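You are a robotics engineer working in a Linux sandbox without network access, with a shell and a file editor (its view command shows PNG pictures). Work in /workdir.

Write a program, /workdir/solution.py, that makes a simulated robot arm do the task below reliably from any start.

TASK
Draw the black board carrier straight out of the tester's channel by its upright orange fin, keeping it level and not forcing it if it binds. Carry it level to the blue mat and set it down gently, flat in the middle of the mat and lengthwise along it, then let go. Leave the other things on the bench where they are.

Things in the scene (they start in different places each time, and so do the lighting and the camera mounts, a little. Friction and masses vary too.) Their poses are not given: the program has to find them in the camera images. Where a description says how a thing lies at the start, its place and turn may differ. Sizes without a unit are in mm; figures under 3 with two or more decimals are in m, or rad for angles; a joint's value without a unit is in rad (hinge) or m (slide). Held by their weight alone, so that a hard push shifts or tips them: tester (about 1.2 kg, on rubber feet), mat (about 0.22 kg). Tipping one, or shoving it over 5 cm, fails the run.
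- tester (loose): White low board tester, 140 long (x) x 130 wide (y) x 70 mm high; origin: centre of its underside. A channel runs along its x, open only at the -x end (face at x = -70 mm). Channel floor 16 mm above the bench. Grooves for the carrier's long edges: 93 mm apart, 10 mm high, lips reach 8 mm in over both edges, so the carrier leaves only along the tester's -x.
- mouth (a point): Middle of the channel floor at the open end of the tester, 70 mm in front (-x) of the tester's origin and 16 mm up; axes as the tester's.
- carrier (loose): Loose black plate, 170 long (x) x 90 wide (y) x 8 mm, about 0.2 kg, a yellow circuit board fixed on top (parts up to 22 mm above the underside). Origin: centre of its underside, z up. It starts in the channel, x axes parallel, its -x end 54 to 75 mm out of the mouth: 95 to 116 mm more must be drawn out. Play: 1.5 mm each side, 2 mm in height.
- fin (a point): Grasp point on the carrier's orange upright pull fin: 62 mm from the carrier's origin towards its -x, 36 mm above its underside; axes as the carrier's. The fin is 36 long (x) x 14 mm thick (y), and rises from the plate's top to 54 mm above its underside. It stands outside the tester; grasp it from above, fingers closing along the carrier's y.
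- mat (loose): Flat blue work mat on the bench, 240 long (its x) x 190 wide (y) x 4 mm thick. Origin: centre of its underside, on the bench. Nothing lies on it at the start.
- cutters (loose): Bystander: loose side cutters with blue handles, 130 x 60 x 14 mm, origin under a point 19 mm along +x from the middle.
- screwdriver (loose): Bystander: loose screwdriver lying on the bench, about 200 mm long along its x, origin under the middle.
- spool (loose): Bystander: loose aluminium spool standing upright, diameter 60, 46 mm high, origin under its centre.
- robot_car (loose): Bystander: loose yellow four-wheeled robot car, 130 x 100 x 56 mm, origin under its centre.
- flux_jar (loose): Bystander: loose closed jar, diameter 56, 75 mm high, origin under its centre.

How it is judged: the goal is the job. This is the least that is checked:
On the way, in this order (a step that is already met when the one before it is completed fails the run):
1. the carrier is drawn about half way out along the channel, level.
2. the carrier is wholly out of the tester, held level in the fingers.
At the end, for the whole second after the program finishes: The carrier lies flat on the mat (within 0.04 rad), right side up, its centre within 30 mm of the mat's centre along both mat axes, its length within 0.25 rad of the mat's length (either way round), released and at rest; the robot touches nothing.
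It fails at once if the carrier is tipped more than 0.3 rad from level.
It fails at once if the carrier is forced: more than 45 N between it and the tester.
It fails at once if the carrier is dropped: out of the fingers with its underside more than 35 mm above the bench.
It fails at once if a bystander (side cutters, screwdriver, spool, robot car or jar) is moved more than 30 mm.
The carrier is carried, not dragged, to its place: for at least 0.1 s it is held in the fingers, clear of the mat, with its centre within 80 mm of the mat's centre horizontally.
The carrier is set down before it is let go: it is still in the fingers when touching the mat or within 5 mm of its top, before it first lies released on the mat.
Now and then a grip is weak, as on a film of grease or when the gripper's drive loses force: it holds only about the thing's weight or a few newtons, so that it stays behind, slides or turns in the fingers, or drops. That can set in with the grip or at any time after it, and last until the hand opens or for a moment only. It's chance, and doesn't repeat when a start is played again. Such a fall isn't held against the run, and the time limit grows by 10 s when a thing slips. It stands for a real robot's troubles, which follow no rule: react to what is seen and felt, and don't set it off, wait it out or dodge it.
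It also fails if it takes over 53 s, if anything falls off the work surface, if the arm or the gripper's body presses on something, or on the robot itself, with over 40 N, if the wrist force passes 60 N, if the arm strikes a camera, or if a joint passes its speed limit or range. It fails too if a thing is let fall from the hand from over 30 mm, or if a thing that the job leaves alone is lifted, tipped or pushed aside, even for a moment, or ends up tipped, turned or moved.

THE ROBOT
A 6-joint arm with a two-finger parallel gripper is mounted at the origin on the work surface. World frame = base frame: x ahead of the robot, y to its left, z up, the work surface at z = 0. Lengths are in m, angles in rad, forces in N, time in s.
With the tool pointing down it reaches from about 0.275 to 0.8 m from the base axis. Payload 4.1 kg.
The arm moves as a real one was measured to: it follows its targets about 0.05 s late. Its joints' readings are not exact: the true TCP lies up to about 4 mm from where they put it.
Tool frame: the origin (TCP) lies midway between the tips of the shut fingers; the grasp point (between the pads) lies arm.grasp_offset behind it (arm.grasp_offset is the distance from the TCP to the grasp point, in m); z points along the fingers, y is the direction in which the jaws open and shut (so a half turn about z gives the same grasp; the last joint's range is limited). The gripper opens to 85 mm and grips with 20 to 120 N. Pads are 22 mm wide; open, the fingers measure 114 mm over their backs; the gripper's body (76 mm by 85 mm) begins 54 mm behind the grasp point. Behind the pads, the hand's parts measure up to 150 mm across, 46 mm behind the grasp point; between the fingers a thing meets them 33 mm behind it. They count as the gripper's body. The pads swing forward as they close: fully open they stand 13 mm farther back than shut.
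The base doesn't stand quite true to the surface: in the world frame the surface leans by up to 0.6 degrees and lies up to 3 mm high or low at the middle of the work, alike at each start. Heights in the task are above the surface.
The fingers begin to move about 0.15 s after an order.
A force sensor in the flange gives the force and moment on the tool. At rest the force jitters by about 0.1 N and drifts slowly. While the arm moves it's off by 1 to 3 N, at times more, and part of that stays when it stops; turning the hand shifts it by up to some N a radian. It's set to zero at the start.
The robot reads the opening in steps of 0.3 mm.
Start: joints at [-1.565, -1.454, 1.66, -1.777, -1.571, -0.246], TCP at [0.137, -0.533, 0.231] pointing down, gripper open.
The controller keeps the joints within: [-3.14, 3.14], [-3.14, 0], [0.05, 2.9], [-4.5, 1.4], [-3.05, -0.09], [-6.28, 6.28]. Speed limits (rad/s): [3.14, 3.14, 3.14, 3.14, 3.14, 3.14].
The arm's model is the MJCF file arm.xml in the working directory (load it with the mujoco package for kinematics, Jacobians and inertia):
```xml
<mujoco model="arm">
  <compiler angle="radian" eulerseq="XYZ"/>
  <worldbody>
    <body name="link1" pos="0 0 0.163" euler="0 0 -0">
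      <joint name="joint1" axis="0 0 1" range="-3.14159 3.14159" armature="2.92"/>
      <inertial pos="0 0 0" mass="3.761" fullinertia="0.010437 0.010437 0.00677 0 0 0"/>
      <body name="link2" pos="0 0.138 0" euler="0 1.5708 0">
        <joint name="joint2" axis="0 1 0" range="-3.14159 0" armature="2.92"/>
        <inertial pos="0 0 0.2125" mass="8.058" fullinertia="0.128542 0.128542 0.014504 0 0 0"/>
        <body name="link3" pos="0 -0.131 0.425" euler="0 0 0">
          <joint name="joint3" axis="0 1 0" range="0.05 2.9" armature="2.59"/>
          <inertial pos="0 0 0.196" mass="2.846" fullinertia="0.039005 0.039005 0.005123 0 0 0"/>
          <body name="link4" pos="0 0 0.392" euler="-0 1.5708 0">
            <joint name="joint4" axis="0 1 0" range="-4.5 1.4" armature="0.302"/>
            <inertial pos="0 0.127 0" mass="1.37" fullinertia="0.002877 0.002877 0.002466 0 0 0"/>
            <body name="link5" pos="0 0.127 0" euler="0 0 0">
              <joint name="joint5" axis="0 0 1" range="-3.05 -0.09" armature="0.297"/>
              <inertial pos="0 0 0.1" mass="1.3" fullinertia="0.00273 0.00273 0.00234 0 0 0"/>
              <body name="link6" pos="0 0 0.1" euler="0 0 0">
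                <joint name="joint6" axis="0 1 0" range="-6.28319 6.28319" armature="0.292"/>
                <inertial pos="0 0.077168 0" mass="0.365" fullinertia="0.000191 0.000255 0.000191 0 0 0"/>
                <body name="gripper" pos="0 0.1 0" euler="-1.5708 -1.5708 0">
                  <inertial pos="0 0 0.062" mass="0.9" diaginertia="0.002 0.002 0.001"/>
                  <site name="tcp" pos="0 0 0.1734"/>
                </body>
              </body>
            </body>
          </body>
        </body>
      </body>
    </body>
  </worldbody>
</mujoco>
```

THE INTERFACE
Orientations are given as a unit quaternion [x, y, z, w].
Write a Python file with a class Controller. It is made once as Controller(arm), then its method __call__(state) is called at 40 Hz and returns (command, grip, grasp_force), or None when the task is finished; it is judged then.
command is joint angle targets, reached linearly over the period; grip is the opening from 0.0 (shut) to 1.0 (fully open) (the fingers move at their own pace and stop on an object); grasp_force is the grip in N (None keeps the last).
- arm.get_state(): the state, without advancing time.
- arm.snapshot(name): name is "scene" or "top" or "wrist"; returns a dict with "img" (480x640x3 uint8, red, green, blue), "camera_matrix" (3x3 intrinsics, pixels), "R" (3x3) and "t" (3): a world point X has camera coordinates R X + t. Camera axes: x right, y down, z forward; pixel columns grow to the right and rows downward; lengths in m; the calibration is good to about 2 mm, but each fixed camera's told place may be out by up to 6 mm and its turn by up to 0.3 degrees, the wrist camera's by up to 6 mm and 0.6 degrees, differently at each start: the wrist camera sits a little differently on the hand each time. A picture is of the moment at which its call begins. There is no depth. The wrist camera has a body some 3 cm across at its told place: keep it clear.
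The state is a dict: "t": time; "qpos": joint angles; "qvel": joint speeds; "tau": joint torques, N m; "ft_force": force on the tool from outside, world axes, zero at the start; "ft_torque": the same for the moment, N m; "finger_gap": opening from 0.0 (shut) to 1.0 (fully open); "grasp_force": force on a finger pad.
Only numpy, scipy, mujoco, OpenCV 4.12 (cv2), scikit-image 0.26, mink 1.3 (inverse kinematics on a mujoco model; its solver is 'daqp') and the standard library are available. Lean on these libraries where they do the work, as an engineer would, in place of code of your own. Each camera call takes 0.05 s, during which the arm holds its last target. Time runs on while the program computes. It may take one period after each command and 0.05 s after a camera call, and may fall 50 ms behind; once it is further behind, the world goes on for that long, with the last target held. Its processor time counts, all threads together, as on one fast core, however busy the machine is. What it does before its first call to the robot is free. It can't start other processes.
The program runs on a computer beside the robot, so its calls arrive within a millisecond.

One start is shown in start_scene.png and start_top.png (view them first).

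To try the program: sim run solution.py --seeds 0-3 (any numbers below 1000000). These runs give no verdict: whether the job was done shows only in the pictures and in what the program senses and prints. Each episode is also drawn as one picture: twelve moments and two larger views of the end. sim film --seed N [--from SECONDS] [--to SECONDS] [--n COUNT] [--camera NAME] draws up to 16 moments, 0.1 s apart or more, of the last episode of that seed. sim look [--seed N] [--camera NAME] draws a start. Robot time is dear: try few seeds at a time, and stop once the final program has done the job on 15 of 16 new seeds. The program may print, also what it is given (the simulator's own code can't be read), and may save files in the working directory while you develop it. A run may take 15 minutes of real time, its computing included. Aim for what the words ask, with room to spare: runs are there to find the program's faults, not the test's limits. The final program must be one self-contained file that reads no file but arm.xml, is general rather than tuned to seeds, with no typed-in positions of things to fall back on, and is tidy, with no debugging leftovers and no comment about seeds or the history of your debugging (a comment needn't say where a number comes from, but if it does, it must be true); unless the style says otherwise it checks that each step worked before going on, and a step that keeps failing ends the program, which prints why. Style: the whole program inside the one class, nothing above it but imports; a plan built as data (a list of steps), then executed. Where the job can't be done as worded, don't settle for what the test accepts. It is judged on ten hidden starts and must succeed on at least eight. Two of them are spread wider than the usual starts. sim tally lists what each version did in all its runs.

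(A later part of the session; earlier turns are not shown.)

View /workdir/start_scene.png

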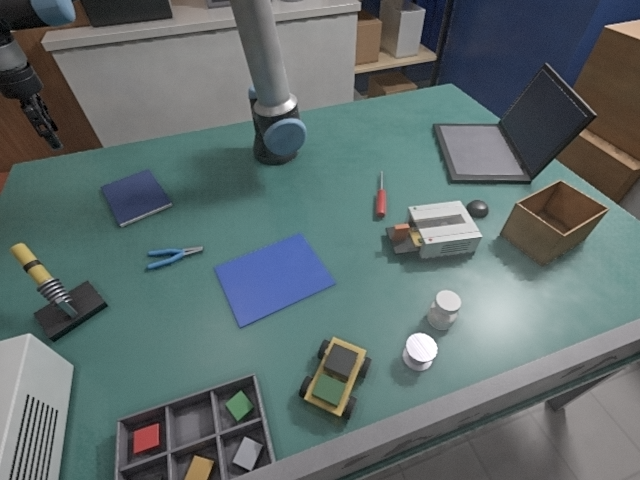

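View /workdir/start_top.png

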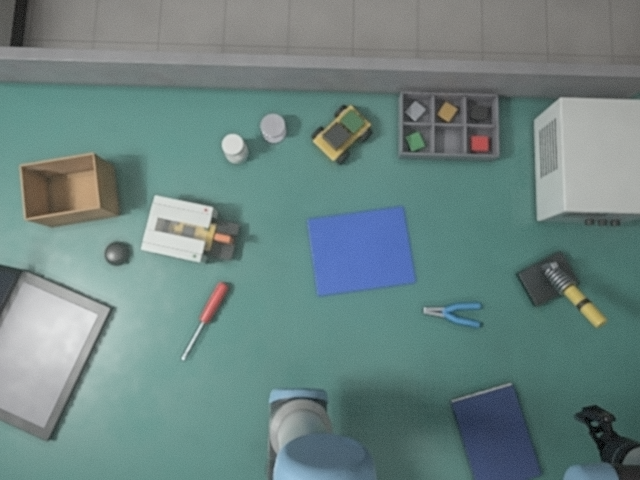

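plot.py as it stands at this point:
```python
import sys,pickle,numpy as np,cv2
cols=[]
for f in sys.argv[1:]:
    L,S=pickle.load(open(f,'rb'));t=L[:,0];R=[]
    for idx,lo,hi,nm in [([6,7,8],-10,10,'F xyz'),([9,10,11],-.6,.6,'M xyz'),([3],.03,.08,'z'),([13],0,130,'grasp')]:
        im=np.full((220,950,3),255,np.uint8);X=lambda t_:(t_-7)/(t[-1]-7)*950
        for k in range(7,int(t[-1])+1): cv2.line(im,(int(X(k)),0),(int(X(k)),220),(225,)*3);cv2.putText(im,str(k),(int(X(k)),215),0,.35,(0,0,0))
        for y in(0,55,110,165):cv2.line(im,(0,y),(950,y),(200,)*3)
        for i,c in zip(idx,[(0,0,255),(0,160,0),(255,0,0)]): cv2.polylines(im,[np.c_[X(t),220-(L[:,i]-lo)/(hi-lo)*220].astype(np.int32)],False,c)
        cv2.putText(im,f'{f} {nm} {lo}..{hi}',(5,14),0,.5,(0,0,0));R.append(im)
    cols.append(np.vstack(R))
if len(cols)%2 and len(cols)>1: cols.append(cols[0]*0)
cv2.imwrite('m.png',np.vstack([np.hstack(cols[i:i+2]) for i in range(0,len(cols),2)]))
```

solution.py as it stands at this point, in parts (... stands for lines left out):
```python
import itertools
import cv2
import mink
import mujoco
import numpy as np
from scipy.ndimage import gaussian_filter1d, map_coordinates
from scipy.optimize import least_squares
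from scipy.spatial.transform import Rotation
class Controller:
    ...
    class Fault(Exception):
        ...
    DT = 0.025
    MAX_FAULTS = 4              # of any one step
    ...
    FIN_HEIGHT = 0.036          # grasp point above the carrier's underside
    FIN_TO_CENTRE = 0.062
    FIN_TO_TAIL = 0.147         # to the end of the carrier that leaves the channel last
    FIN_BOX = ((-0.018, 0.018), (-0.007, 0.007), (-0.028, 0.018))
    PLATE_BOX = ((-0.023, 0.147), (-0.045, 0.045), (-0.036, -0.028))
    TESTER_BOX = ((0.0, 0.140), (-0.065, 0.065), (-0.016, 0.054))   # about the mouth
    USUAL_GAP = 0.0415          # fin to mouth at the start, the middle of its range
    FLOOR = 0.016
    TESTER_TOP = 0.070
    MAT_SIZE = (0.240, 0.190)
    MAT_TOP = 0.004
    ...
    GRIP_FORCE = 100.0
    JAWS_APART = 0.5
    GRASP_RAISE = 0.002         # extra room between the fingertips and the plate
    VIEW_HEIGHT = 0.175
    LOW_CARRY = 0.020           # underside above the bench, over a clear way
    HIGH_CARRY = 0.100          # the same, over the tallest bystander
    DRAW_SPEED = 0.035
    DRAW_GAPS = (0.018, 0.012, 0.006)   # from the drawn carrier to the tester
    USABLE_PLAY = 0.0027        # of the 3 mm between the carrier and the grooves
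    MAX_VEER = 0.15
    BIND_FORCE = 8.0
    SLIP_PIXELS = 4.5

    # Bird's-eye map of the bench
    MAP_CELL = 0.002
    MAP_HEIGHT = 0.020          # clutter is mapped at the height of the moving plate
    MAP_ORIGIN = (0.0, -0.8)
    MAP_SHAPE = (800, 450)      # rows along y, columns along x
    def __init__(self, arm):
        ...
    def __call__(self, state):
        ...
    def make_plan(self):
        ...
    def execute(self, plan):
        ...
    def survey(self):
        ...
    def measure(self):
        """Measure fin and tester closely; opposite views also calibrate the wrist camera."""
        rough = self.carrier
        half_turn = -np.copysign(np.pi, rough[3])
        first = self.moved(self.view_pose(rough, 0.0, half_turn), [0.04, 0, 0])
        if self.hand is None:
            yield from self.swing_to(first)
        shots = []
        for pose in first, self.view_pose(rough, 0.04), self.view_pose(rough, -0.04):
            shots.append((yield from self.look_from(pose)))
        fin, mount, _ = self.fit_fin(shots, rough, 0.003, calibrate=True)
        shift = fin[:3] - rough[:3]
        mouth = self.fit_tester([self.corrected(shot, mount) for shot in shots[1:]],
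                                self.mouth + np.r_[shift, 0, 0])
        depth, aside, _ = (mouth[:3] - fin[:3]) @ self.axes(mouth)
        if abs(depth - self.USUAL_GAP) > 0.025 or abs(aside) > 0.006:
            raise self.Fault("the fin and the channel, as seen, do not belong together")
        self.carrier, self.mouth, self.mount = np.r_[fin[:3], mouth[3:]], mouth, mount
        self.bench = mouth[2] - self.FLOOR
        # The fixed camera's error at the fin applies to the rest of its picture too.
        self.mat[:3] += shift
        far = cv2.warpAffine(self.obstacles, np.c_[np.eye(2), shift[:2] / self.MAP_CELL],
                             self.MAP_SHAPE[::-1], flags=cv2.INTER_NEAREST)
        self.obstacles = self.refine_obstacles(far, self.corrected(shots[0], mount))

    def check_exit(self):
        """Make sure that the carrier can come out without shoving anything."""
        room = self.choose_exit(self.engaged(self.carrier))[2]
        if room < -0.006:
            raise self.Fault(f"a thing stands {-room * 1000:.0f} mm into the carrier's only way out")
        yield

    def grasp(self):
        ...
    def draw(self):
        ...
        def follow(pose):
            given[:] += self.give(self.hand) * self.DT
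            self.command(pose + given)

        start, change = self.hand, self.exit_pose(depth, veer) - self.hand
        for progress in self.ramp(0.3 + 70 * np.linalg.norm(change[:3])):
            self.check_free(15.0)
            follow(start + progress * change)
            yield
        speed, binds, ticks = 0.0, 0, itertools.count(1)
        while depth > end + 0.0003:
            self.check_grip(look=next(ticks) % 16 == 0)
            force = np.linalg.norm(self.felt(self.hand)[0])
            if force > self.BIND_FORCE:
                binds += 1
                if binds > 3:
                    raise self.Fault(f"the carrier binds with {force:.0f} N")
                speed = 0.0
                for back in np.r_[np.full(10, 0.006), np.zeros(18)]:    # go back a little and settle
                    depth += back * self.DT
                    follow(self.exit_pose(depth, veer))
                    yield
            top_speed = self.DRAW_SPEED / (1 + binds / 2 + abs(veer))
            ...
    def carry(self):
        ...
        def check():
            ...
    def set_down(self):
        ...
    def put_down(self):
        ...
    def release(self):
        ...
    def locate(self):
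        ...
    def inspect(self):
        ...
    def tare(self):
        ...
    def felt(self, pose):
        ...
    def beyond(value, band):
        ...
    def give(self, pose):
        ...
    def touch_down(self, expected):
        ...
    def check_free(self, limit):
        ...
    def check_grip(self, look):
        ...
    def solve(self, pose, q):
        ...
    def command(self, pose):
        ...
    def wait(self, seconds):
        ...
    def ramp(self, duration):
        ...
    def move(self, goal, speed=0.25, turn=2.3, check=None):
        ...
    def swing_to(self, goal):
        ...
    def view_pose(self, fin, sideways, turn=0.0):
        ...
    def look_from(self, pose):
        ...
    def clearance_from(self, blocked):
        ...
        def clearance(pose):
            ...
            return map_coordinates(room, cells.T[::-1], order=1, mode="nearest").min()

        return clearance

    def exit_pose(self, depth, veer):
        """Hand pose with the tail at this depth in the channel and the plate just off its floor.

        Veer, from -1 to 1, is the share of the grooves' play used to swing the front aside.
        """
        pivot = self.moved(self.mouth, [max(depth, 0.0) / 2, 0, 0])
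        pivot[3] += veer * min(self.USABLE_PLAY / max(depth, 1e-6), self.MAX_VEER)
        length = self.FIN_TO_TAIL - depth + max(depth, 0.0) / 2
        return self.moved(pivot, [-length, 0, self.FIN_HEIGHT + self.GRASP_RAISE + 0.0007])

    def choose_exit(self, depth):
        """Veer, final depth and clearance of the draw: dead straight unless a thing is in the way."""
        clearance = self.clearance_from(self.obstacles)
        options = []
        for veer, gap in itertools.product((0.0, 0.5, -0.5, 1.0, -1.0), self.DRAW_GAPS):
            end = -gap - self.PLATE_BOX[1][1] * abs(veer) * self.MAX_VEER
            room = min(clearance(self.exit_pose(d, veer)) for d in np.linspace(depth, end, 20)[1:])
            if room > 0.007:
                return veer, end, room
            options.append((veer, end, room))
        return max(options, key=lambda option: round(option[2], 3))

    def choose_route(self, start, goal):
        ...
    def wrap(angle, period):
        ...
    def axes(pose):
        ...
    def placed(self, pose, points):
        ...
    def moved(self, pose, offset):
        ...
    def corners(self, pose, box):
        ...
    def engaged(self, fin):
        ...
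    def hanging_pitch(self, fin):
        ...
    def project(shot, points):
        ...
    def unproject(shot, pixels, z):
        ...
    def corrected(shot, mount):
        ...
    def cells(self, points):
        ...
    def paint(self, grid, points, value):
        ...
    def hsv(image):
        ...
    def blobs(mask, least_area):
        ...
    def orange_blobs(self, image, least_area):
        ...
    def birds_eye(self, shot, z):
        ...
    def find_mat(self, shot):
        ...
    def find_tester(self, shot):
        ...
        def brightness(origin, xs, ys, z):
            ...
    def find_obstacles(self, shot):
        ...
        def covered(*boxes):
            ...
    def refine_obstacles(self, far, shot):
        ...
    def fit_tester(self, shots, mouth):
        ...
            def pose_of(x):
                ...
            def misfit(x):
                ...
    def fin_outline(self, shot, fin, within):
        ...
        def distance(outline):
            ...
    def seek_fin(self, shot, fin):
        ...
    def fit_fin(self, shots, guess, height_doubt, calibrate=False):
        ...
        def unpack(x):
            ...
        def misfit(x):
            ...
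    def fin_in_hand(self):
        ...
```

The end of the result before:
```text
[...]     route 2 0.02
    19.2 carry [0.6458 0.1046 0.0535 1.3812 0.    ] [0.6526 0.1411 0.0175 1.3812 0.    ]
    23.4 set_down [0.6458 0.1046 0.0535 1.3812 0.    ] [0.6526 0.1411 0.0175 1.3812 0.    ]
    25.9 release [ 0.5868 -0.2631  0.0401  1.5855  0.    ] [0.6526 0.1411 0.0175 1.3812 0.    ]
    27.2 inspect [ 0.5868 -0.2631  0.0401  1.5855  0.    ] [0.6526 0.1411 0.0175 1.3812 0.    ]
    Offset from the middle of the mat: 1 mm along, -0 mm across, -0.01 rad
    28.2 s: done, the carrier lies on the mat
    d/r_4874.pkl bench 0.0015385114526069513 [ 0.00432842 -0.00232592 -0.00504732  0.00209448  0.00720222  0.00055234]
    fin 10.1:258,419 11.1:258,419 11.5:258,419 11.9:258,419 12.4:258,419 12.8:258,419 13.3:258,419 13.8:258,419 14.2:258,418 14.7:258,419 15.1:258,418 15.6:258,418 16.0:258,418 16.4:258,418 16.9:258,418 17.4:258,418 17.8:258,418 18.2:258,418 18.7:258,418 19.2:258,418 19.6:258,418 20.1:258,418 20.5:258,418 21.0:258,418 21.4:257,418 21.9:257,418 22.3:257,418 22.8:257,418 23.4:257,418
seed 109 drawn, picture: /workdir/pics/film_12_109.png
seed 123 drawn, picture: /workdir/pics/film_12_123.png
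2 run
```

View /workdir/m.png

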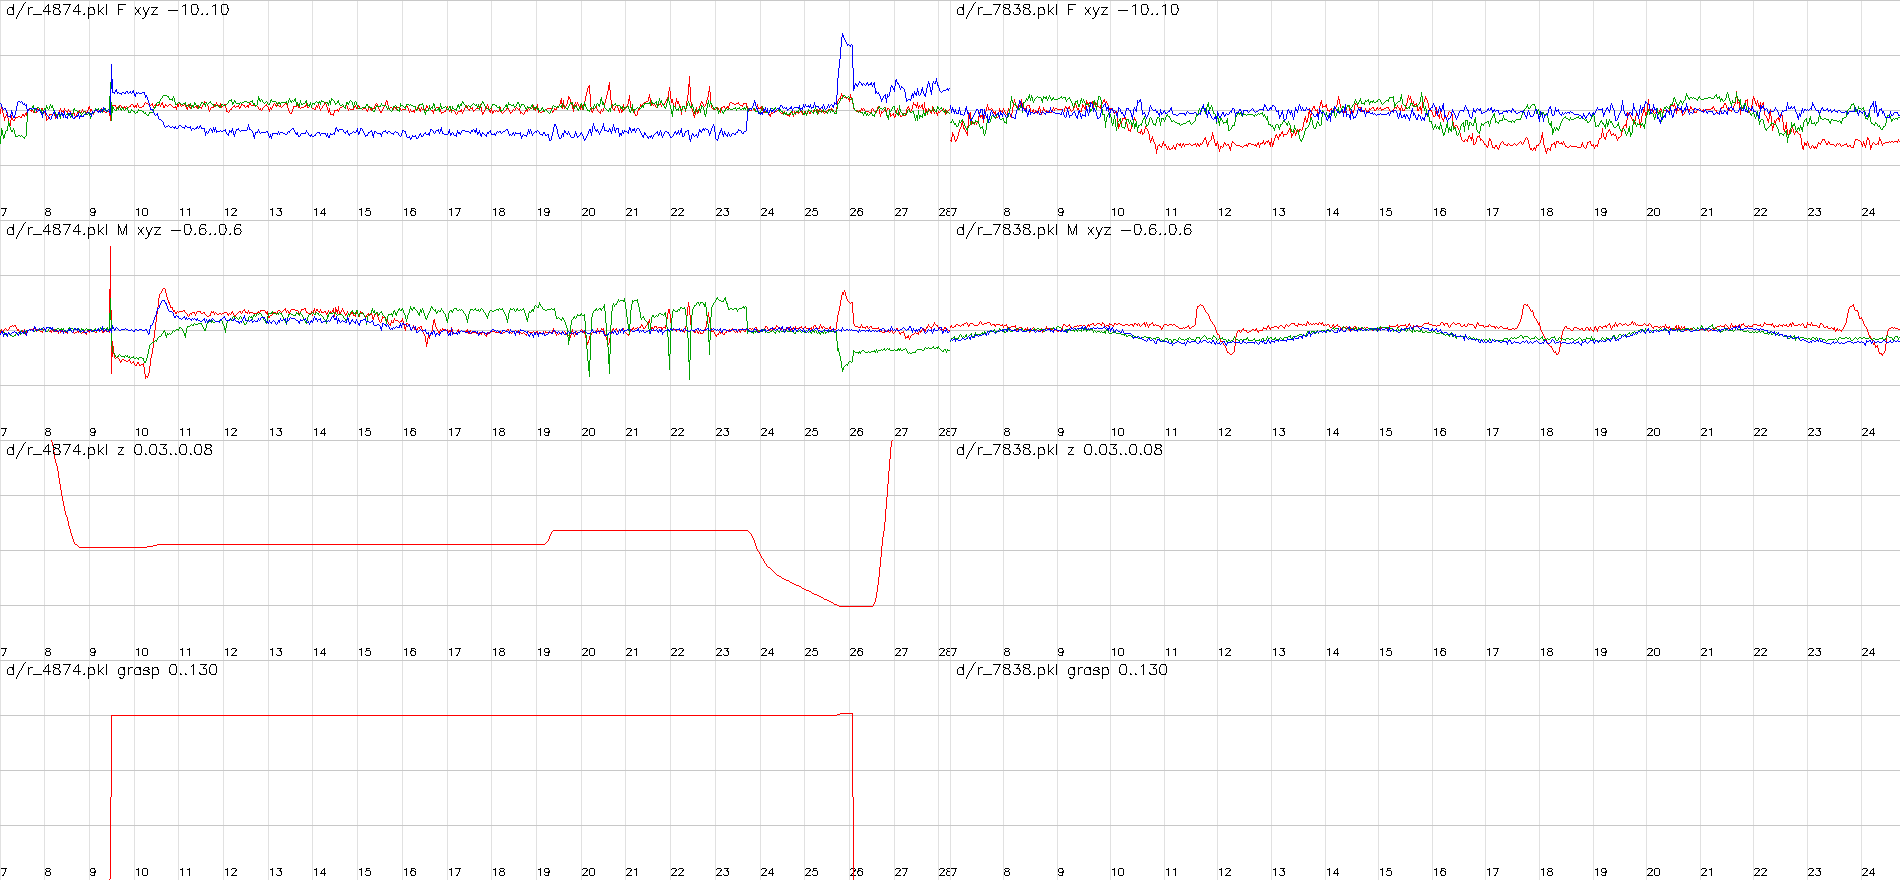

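```bash
cd /workdir; cat > vis.py <<'E'
import pickle,numpy as np,cv2
from solution import Controller
M=[]
for f in 'd/r_7838.pkl','d/r_4874.pkl':
    L,S=pickle.load(open(f,'rb'));c=Controller(None);top=S[0][3];c.mat=c.find_mat(top);c.carrier,c.mouth=c.find_tester(top);c.obstacles=c.find_obstacles(top)
    c.hand=1;it=iter([x[3] for x in S[1:4]])
    def lf(p):
        return next(it);yield
    c.look_from=lf;list(c.measure())
    sh=c.corrected(S[1][3],c.mount);im=cv2.cvtColor(c.birds_eye(sh,.02),cv2.COLOR_HSV2BGR);im[c.obstacles>0]=im[c.obstacles>0]//2+np.uint8([0,0,120])
    im=cv2.resize(im,None,fx=4,fy=4);d0=c.engaged(c.carrier);ex=c.choose_exit(d0);cl=c.clearance_from(c.obstacles)
    for mv in .15,.2,.25,.3:
        c.MAX_VEER=mv;print(mv,c.choose_exit(d0),[round(1e3*float(cl(c.exit_pose(d,-1)))) for d in np.arange(.05,-.026,-.005)])
    c.MAX_VEER=.15
    for d in np.linspace(d0,ex[1],6): cv2.polylines(im,[cv2.convexHull((c.cells(c.corners(c.exit_pose(d,ex[0]),c.PLATE_BOX))*4+1.5).astype(np.int32))],True,(0,255,255))
    M.append(im[1200:1900,900:1600]);M.append(cv2.copyMakeBorder(S[1][3]['img'][...,::-1],0,220,0,60,0))
cv2.imwrite('m.png',np.vstack([np.hstack(M[:2]),np.hstack(M[2:])]))
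E
python vis.py
```

View /workdir/m.png

```text
0.15 (-1.0, -0.01875, np.float32(-0.008292399)) [17, 14, 12, 9, 8, 7, 5, 5, 2, -4, -6, -9, -7, -9, -7, -9]
0.2 (-1.0, -0.020999999999999998, np.float32(-0.0010999375)) [17, 14, 12, 9, 8, 7, 5, 7, 7, 3, 2, 2, 2, -1, 2, -1]
0.25 (-1.0, -0.029249999999999998, np.float32(0.0055164425)) [17, 14, 12, 9, 8, 7, 5, 7, 13, 11, 9, 10, 9, 10, 9, 10]
0.3 (-1.0, -0.0315, np.float32(0.0063913423)) [17, 14, 12, 9, 8, 7, 5, 7, 16, 19, 18, 18, 18, 18, 18, 18]
0.15 (-1.0, -0.01875, np.float32(0.004803185)) [6, 7, 7, 9, 10, 12, 14, 15, 15, 14, 15, 14, 15, 14, 15, 14]
0.2 (-1.0, -0.026999999999999996, np.float32(0.0045379)) [6, 7, 7, 9, 10, 12, 14, 18, 20, 20, 19, 19, 19, 19, 19, 19]
0.25 (-1.0, -0.029249999999999998, np.float32(0.0046552164)) [6, 7, 7, 9, 10, 12, 14, 18, 24, 25, 23, 24, 23, 24, 23, 24]
0.3 (-1.0, -0.0315, np.float32(0.0048677158)) [6, 7, 7, 9, 10, 12, 14, 18, 26, 29, 28, 28, 28, 28, 28, 28]
```

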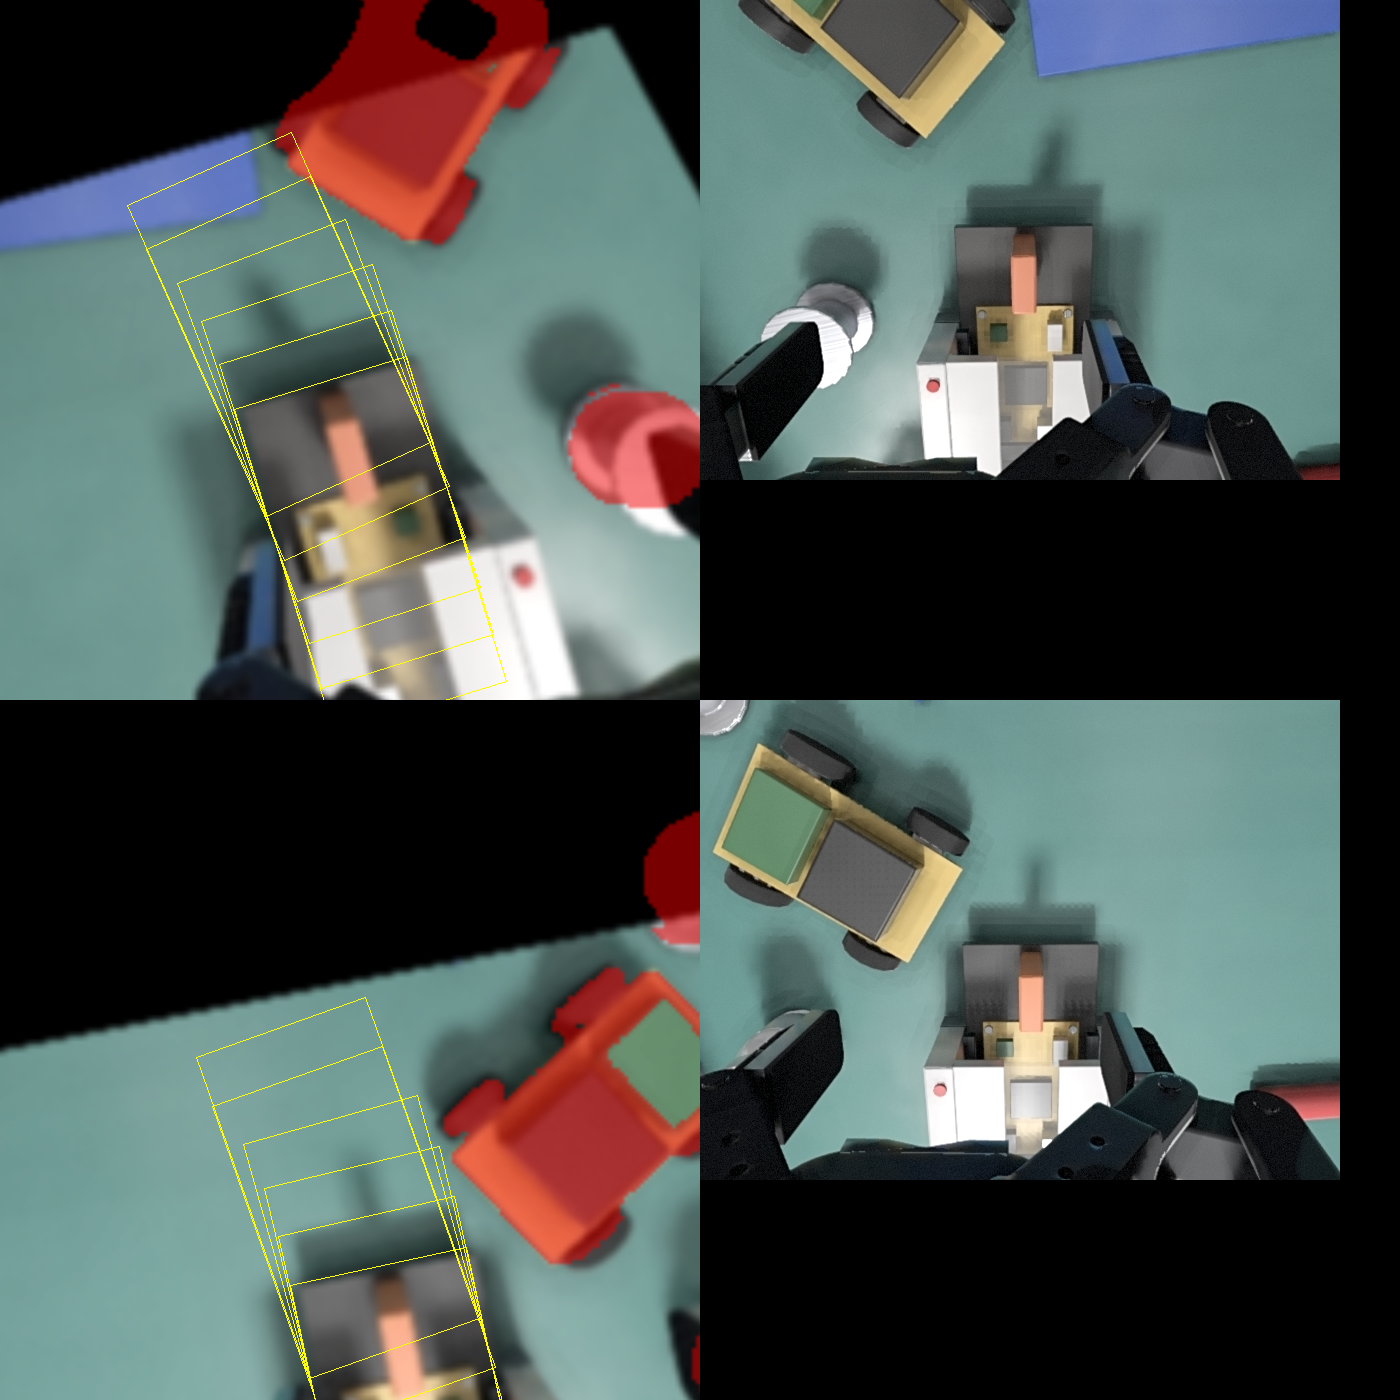

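```bash
cd /workdir; python - <<'E'
s=open('solution.py').read()
def rep(a,b):
    global s
    assert s.count(a)==1,a
    s=s.replace(a,b)
rep("    MAX_VEER = 0.15\n","    VEERS = (0.0, 0.07, -0.07, 0.15, -0.15, 0.3, -0.3)\n")
rep("Veer, from -1 to 1, is the share of the grooves' play used to swing the front aside.","The carrier turns towards the angle veer only as far as the grooves' play allows.")
rep("        pivot[3] += veer * min(self.USABLE_PLAY / max(depth, 1e-6), self.MAX_VEER)\n","        free_depth = self.USABLE_PLAY / max(abs(veer), 0.15)\n        pivot[3] += veer * free_depth / np.linalg.norm([max(depth, 0.0), free_depth], 4)\n")
rep("(0.0, 0.5, -0.5, 1.0, -1.0)","self.VEERS")
rep("abs(veer) * self.MAX_VEER","abs(veer)")
rep("np.linspace(depth, end, 20)[1:]","np.linspace(depth, end, 24)[1:]")
rep("        return max(options, key=lambda option: round(option[2], 3))\n","        most = max(room for _, _, room in options)\n        return next(option for option in options if option[2] > most - 0.001)\n")
rep("(1 + binds / 2 + abs(veer))","(1 + binds / 2 + 4 * abs(veer))")
rep("room < -0.006","room < -0.004")
rep("        rough = self.carrier\n","        rough = np.r_[self.carrier[:2], self.FLOOR + self.FIN_HEIGHT, self.carrier[3:]]\n")
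rep("shift = fin[:3] - rough[:3]","shift = fin[:2] - rough[:2]")
rep("self.mouth + np.r_[shift, 0, 0])","np.r_[self.mouth[:2] + shift, fin[2] - self.FIN_HEIGHT, self.mouth[3:]])")
rep("self.mat[:3] += shift","self.mat[:2] += shift")
rep("shift[:2] / self.MAP_CELL","shift / self.MAP_CELL")
open('solution.py','w').write(s)
E
cat > inject.py <<'E'

B2=Controller
class Controller(B2):
    t0=None
    def __call__(s,st):
        r=super().__call__(st)
        if r is None or s.mat is None or s.hand is None: return r
        if not hasattr(s,'mode'): s.mode=int(s.S[0][3]['t'][0]*1e5%1e4)%3; print('mode',s.mode)
        if s.t0 is None:
            c=s.moved(s.hand,[.062,0,0]);d=np.linalg.norm(c[:2]-s.mat[:2])
            if (s.mode==0 and s.cur=='draw' and s.engaged(s.hand)<.012) or (s.mode==1 and s.cur=='carry' and d<.15) or (s.mode==2 and s.cur=='carry' and d<.26): s.t0=st['t'];print('inject',s.t0,d)
        if s.t0 and st['t']<s.t0+.4: return r[0],.22,r[2]
        return r
E
rm d/r_*; cat solution.py tail.py > dev.py;cat dev.py inject.py > dev2.py; sim run dev.py --seeds 123; sim run dev2.py --seeds 1,4,8 | grep -v ' fin [0-9]'; python plot.py d/r_*.pkl
```

View /workdir/m.png

```text
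seed 123: ran (29.67 s)
  peaks (forces smoothed over 0.04 s; joint_speed as a share of its limit): {'wrist_N': 6.04, 'joint_speed': 0.71}
  printed:
    0.0 survey None None
    0.1 measure [0.6238 0.0223 0.052  1.3022 0.    ] [0.6321 0.0659 0.016  1.3022 0.    ]
    exit 0.10124425452312559 (-0.3, -0.0315, np.float32(0.0054300106))
    6.5 check_exit [0.619  0.012  0.0536 1.3006 0.    ] [0.6311 0.0561 0.0176 1.3006 0.    ]
    6.6 grasp [0.619  0.012  0.0536 1.3006 0.    ] [0.6311 0.0561 0.0176 1.3006 0.    ]
    exit 0.10124425452312559 (-0.3, -0.0315, np.float32(0.0054300106))
    10.1 draw [0.619  0.012  0.0536 1.3006 0.    ] [0.6311 0.0561 0.0176 1.3006 0.    ]
    route 1 0.02
    20.3 carry [0.619  0.012  0.0536 1.3006 0.    ] [0.6311 0.0561 0.0176 1.3006 0.    ]
    23.4 set_down [0.619  0.012  0.0536 1.3006 0.    ] [0.6311 0.0561 0.0176 1.3006 0.    ]
    26.0 release [ 0.4582 -0.2657  0.0399  1.4382  0.    ] [0.6311 0.0561 0.0176 1.3006 0.    ]
    27.3 inspect [ 0.4582 -0.2657  0.0399  1.4382  0.    ] [0.6311 0.0561 0.0176 1.3006 0.    ]
    Offset from the middle of the mat: 1 mm along, -1 mm across, -0.02 rad
    28.3 s: done, the carrier lies on the mat
    d/r_7838.pkl bench 0.0016315040891045005 [-1.69683711e-03 -1.12531530e-04 -3.60864056e-03 -6.16432236e-05
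      4.61264821e-03 -1.16013432e-02]
    fin 10.1:267,428 11.0:267,428 11.4:267,428 11.9:267,428 12.3:267,428 12.8:267,428 13.2:267,428 13.7:267,428 14.2:267,427 14.6:267,427 15.1:267,427 15.5:267,427 15.9:267,427 16.4:267,427 16.9:267,427 17.3:267,427 17.8:267,427 18.2:267,427 18.6:267,427 19.1:267,427 19.6:267,427 20.0:267,427 20.3:267,427 20.7:267,427 21.1:267,427 21.6:267,427 22.1:267,427 22.5:267,427 22.9:267,427 23.4:267,427
seed 123 drawn, picture: /workdir/pics/film_13_123.png
1 run
seed 1: ran (39.93 s)
  peaks (forces smoothed over 0.04 s; joint_speed as a share of its limit): {'wrist_N': 4.14, 'joint_speed': 0.71}
  printed:
    0.0 survey None None
    0.1 measure [0.48   0.225  0.052  1.7205 0.    ] [0.4712 0.2655 0.016  1.7205 0.    ]
    mode 1
    exit 0.10278494353450163 (0.0, -0.018, np.float32(0.030238183))
    6.4 check_exit [0.4852 0.2115 0.0527 1.7256 0.    ] [0.4779 0.2551 0.0167 1.7256 0.    ]
    6.5 grasp [0.4852 0.2115 0.0527 1.7256 0.    ] [0.4779 0.2551 0.0167 1.7256 0.    ]
    exit 0.10278494353450163 (0.0, -0.018, np.float32(0.030238183))
    10.0 draw [0.4852 0.2115 0.0527 1.7256 0.    ] [0.4779 0.2551 0.0167 1.7256 0.    ]
    12.1 s: draw failed: the fin has slipped in the fingers
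    12.1 put_down [0.4852 0.2115 0.0527 1.7256 0.    ] [0.4779 0.2551 0.0167 1.7256 0.    ]
    12.3 release [0.4921 0.1641 0.0534 1.7256 0.    ] [0.4779 0.2551 0.0167 1.7256 0.    ]
    13.6 locate [0.4921 0.1641 0.0534 1.7256 0.    ] [0.4779 0.2551 0.0167 1.7256 0.    ]
    15.7 grasp [ 0.4922  0.1632  0.0494  1.7252 -0.0355] [0.4779 0.2551 0.0167 1.7256 0.    ]
    exit 0.053864569119079435 (0.0, -0.018, np.float32(0.030227548))
    19.3 draw [ 0.4922  0.1632  0.0494  1.7252 -0.0355] [0.4779 0.2551 0.0167 1.7256 0.    ]
    19.9 s: draw failed: the grip has lost its force
    19.9 put_down [ 0.4922  0.1632  0.0494  1.7252 -0.0355] [0.4779 0.2551 0.0167 1.7256 0.    ]
    20.0 release [0.4923 0.1631 0.0534 1.7257 0.    ] [0.4779 0.2551 0.0167 1.7256 0.    ]
    21.3 locate [0.4923 0.1631 0.0534 1.7257 0.    ] [0.4779 0.2551 0.0167 1.7256 0.    ]
    23.4 grasp [ 0.4927  0.1635  0.0498  1.7298 -0.0318] [0.4779 0.2551 0.0167 1.7256 0.    ]
    exit 0.054087868344873904 (0.0, -0.018, np.float32(0.030231465))
    27.0 draw [ 0.4927  0.1635  0.0498  1.7298 -0.0318] [0.4779 0.2551 0.0167 1.7256 0.    ]
    29.4 s: draw failed: the fin has slipped in the fingers
    29.4 put_down [ 0.4927  0.1635  0.0498  1.7298 -0.0318] [0.4779 0.2551 0.0167 1.7256 0.    ]
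    29.5 release [0.4996 0.116  0.0534 1.7258 0.    ] [0.4779 0.2551 0.0167 1.7256 0.    ]
    30.8 locate [0.4996 0.116  0.0534 1.7258 0.    ] [0.4779 0.2551 0.0167 1.7256 0.    ]
    32.9 grasp [ 0.4996  0.1134  0.0386  1.7223 -0.0981] [0.4779 0.2551 0.0167 1.7256 0.    ]
    exit 0.0027453381840067763 (0.0, -0.018, np.float32(0.030246917))
    36.5 draw [ 0.4996  0.1134  0.0386  1.7223 -0.0981] [0.4779 0.2551 0.0167 1.7256 0.    ]
    37.9 s: draw failed: the grip has lost its force
    Giving up: draw keeps failing: the grip has lost its force
    37.9 put_down [ 0.4996  0.1134  0.0386  1.7223 -0.0981] [0.4779 0.2551 0.0167 1.7256 0.    ]
    38.0 wait [ 0.4996  0.1134  0.0386  1.7223 -0.0981] [0.4779 0.2551 0.0167 1.7256 0.    ]
    d/r_9739.pkl bench 0.0007176436091621066 [-0.00531266  0.00144585 -0.00091431 -0.00315131  0.00508183 -0.00429372]
seed 4: ran (46.53 s)
  peaks (forces smoothed over 0.04 s; joint_speed as a share of its limit): {'wrist_N': 5.41, 'joint_speed': 0.7}
  printed:
    0.0 survey None None
    0.1 measure [0.5834 0.1779 0.052  1.2408 0.    ] [0.5945 0.2134 0.016  1.2408 0.    ]
    mode 0
    exit 0.10936695234834634 (0.0, -0.018, np.float32(0.08032923))
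    6.9 check_exit [0.5876 0.1755 0.0519 1.2393 0.    ] [0.6    0.2111 0.0159 1.2393 0.    ]
    7.0 grasp [0.5876 0.1755 0.0519 1.2393 0.    ] [0.6    0.2111 0.0159 1.2393 0.    ]
    exit 0.10936695234833019 (0.0, -0.018, np.float32(0.08032923))
    10.5 draw [0.5876 0.1755 0.0519 1.2393 0.    ] [0.6    0.2111 0.0159 1.2393 0.    ]
    inject 14.2 0.4191731129077437
    14.4 s: draw failed: the grip has lost its force
    14.4 put_down [0.5876 0.1755 0.0519 1.2393 0.    ] [0.6    0.2111 0.0159 1.2393 0.    ]
    14.5 release [0.5542 0.0781 0.0526 1.2393 0.    ] [0.6    0.2111 0.0159 1.2393 0.    ]
    15.8 locate [0.5542 0.0781 0.0526 1.2393 0.    ] [0.6    0.2111 0.0159 1.2393 0.    ]
    17.9 grasp [ 0.5529  0.0766  0.0368  1.2342 -0.1052] [0.6    0.2111 0.0159 1.2393 0.    ]
    exit 0.0034741589843570145 (0.0, -0.018, np.float32(0.08891274))
    21.5 draw [ 0.5529  0.0766  0.0368  1.2342 -0.1052] [0.6    0.2111 0.0159 1.2393 0.    ]
    route 1 0.02
    24.2 carry [ 0.5529  0.0766  0.0368  1.2342 -0.1052] [0.6    0.2111 0.0159 1.2393 0.    ]
    26.4 s: carry failed: the fin has slipped in the fingers
    26.4 put_down [ 0.5529  0.0766  0.0368  1.2342 -0.1052] [0.6    0.2111 0.0159 1.2393 0.    ]
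    28.3 release [ 0.5307 -0.0535  0.0387  1.3284  0.    ] [0.6    0.2111 0.0159 1.2393 0.    ]
    29.6 locate [ 0.5307 -0.0535  0.0387  1.3284  0.    ] [0.6    0.2111 0.0159 1.2393 0.    ]
    31.8 grasp [ 0.5307 -0.0543  0.0345  1.3149  0.    ] [0.6    0.2111 0.0159 1.2393 0.    ]
    route 1 0.02
    35.4 carry [ 0.5307 -0.0543  0.0345  1.3149  0.    ] [0.6    0.2111 0.0159 1.2393 0.    ]
    40.2 set_down [ 0.5307 -0.0543  0.0345  1.3149  0.    ] [0.6    0.2111 0.0159 1.2393 0.    ]
    42.9 release [ 0.4908 -0.3309  0.0378  1.5559  0.    ] [0.6    0.2111 0.0159 1.2393 0.    ]
    44.1 inspect [ 0.4908 -0.3309  0.0378  1.5559  0.    ] [0.6    0.2111 0.0159 1.2393 0.    ]
    Offset from the middle of the mat: 1 mm along, -1 mm across, -0.02 rad
    45.2 s: done, the carrier lies on the mat
    d/r_8577.pkl bench -9.530316264363958e-05 [-0.00023101 -0.00210789 -0.00036141  0.00119861  0.00069445 -0.01453842]
seed 8: ran (34.85 s)
  peaks (forces smoothed over 0.04 s; joint_speed as a share of its limit): {'wrist_N': 5.28, 'joint_speed': 0.71}
  printed:
    0.0 survey None None
    0.1 measure [0.4565 0.1452 0.052  1.6374 0.    ] [0.4541 0.1764 0.016  1.6374 0.    ]
    mode 0
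    exit 0.11498772034768527 (0.0, -0.018, np.float32(0.08098455))
    6.3 check_exit [0.4565 0.1423 0.0539 1.631  0.    ] [0.4545 0.1743 0.0179 1.631  0.    ]
    6.4 grasp [0.4565 0.1423 0.0539 1.631  0.    ] [0.4545 0.1743 0.0179 1.631  0.    ]
    exit 0.11498772034768527 (0.0, -0.018, np.float32(0.08098455))
    9.9 draw [0.4565 0.1423 0.0539 1.631  0.    ] [0.4545 0.1743 0.0179 1.631  0.    ]
    inject 13.75 0.38622763759223766
    13.9 s: draw failed: the grip has lost its force
    13.9 put_down [0.4565 0.1423 0.0539 1.631  0.    ] [0.4545 0.1743 0.0179 1.631  0.    ]
    14.0 release [0.4628 0.036  0.0546 1.631  0.    ] [0.4545 0.1743 0.0179 1.631  0.    ]
    15.3 locate [0.4628 0.036  0.0546 1.631  0.    ] [0.4545 0.1743 0.0179 1.631  0.    ]
    17.4 grasp [ 0.4621  0.0342  0.0408  1.6254 -0.0924] [0.4545 0.1743 0.0179 1.631  0.    ]
    exit 0.005847622704726655 (0.0, -0.018, np.float32(0.13090347))
    21.0 draw [ 0.4621  0.0342  0.0408  1.6254 -0.0924] [0.4545 0.1743 0.0179 1.631  0.    ]
    route 1 0.02
    23.6 carry [ 0.4621  0.0342  0.0408  1.6254 -0.0924] [0.4545 0.1743 0.0179 1.631  0.    ]
    29.1 set_down [ 0.4621  0.0342  0.0408  1.6254 -0.0924] [0.4545 0.1743 0.0179 1.631  0.    ]
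    31.2 release [ 0.5794 -0.3242  0.0428  1.4365  0.    ] [0.4545 0.1743 0.0179 1.631  0.    ]
    32.5 inspect [ 0.5794 -0.3242  0.0428  1.4365  0.    ] [0.4545 0.1743 0.0179 1.631  0.    ]
    Offset from the middle of the mat: 0 mm along, -1 mm across, -0.02 rad
    33.5 s: done, the carrier lies on the mat
    d/r_5214.pkl bench 0.0018678949708364131 [-0.0012887   0.00068975 -0.00375304  0.00078972  0.00028331 -0.00097285]
seed 1 drawn, picture: /workdir/pics/film_16_1.png
seed 4 drawn, picture: /workdir/pics/film_16_4.png
seed 8 drawn, picture: /workdir/pics/film_16_8.png
3 run
```

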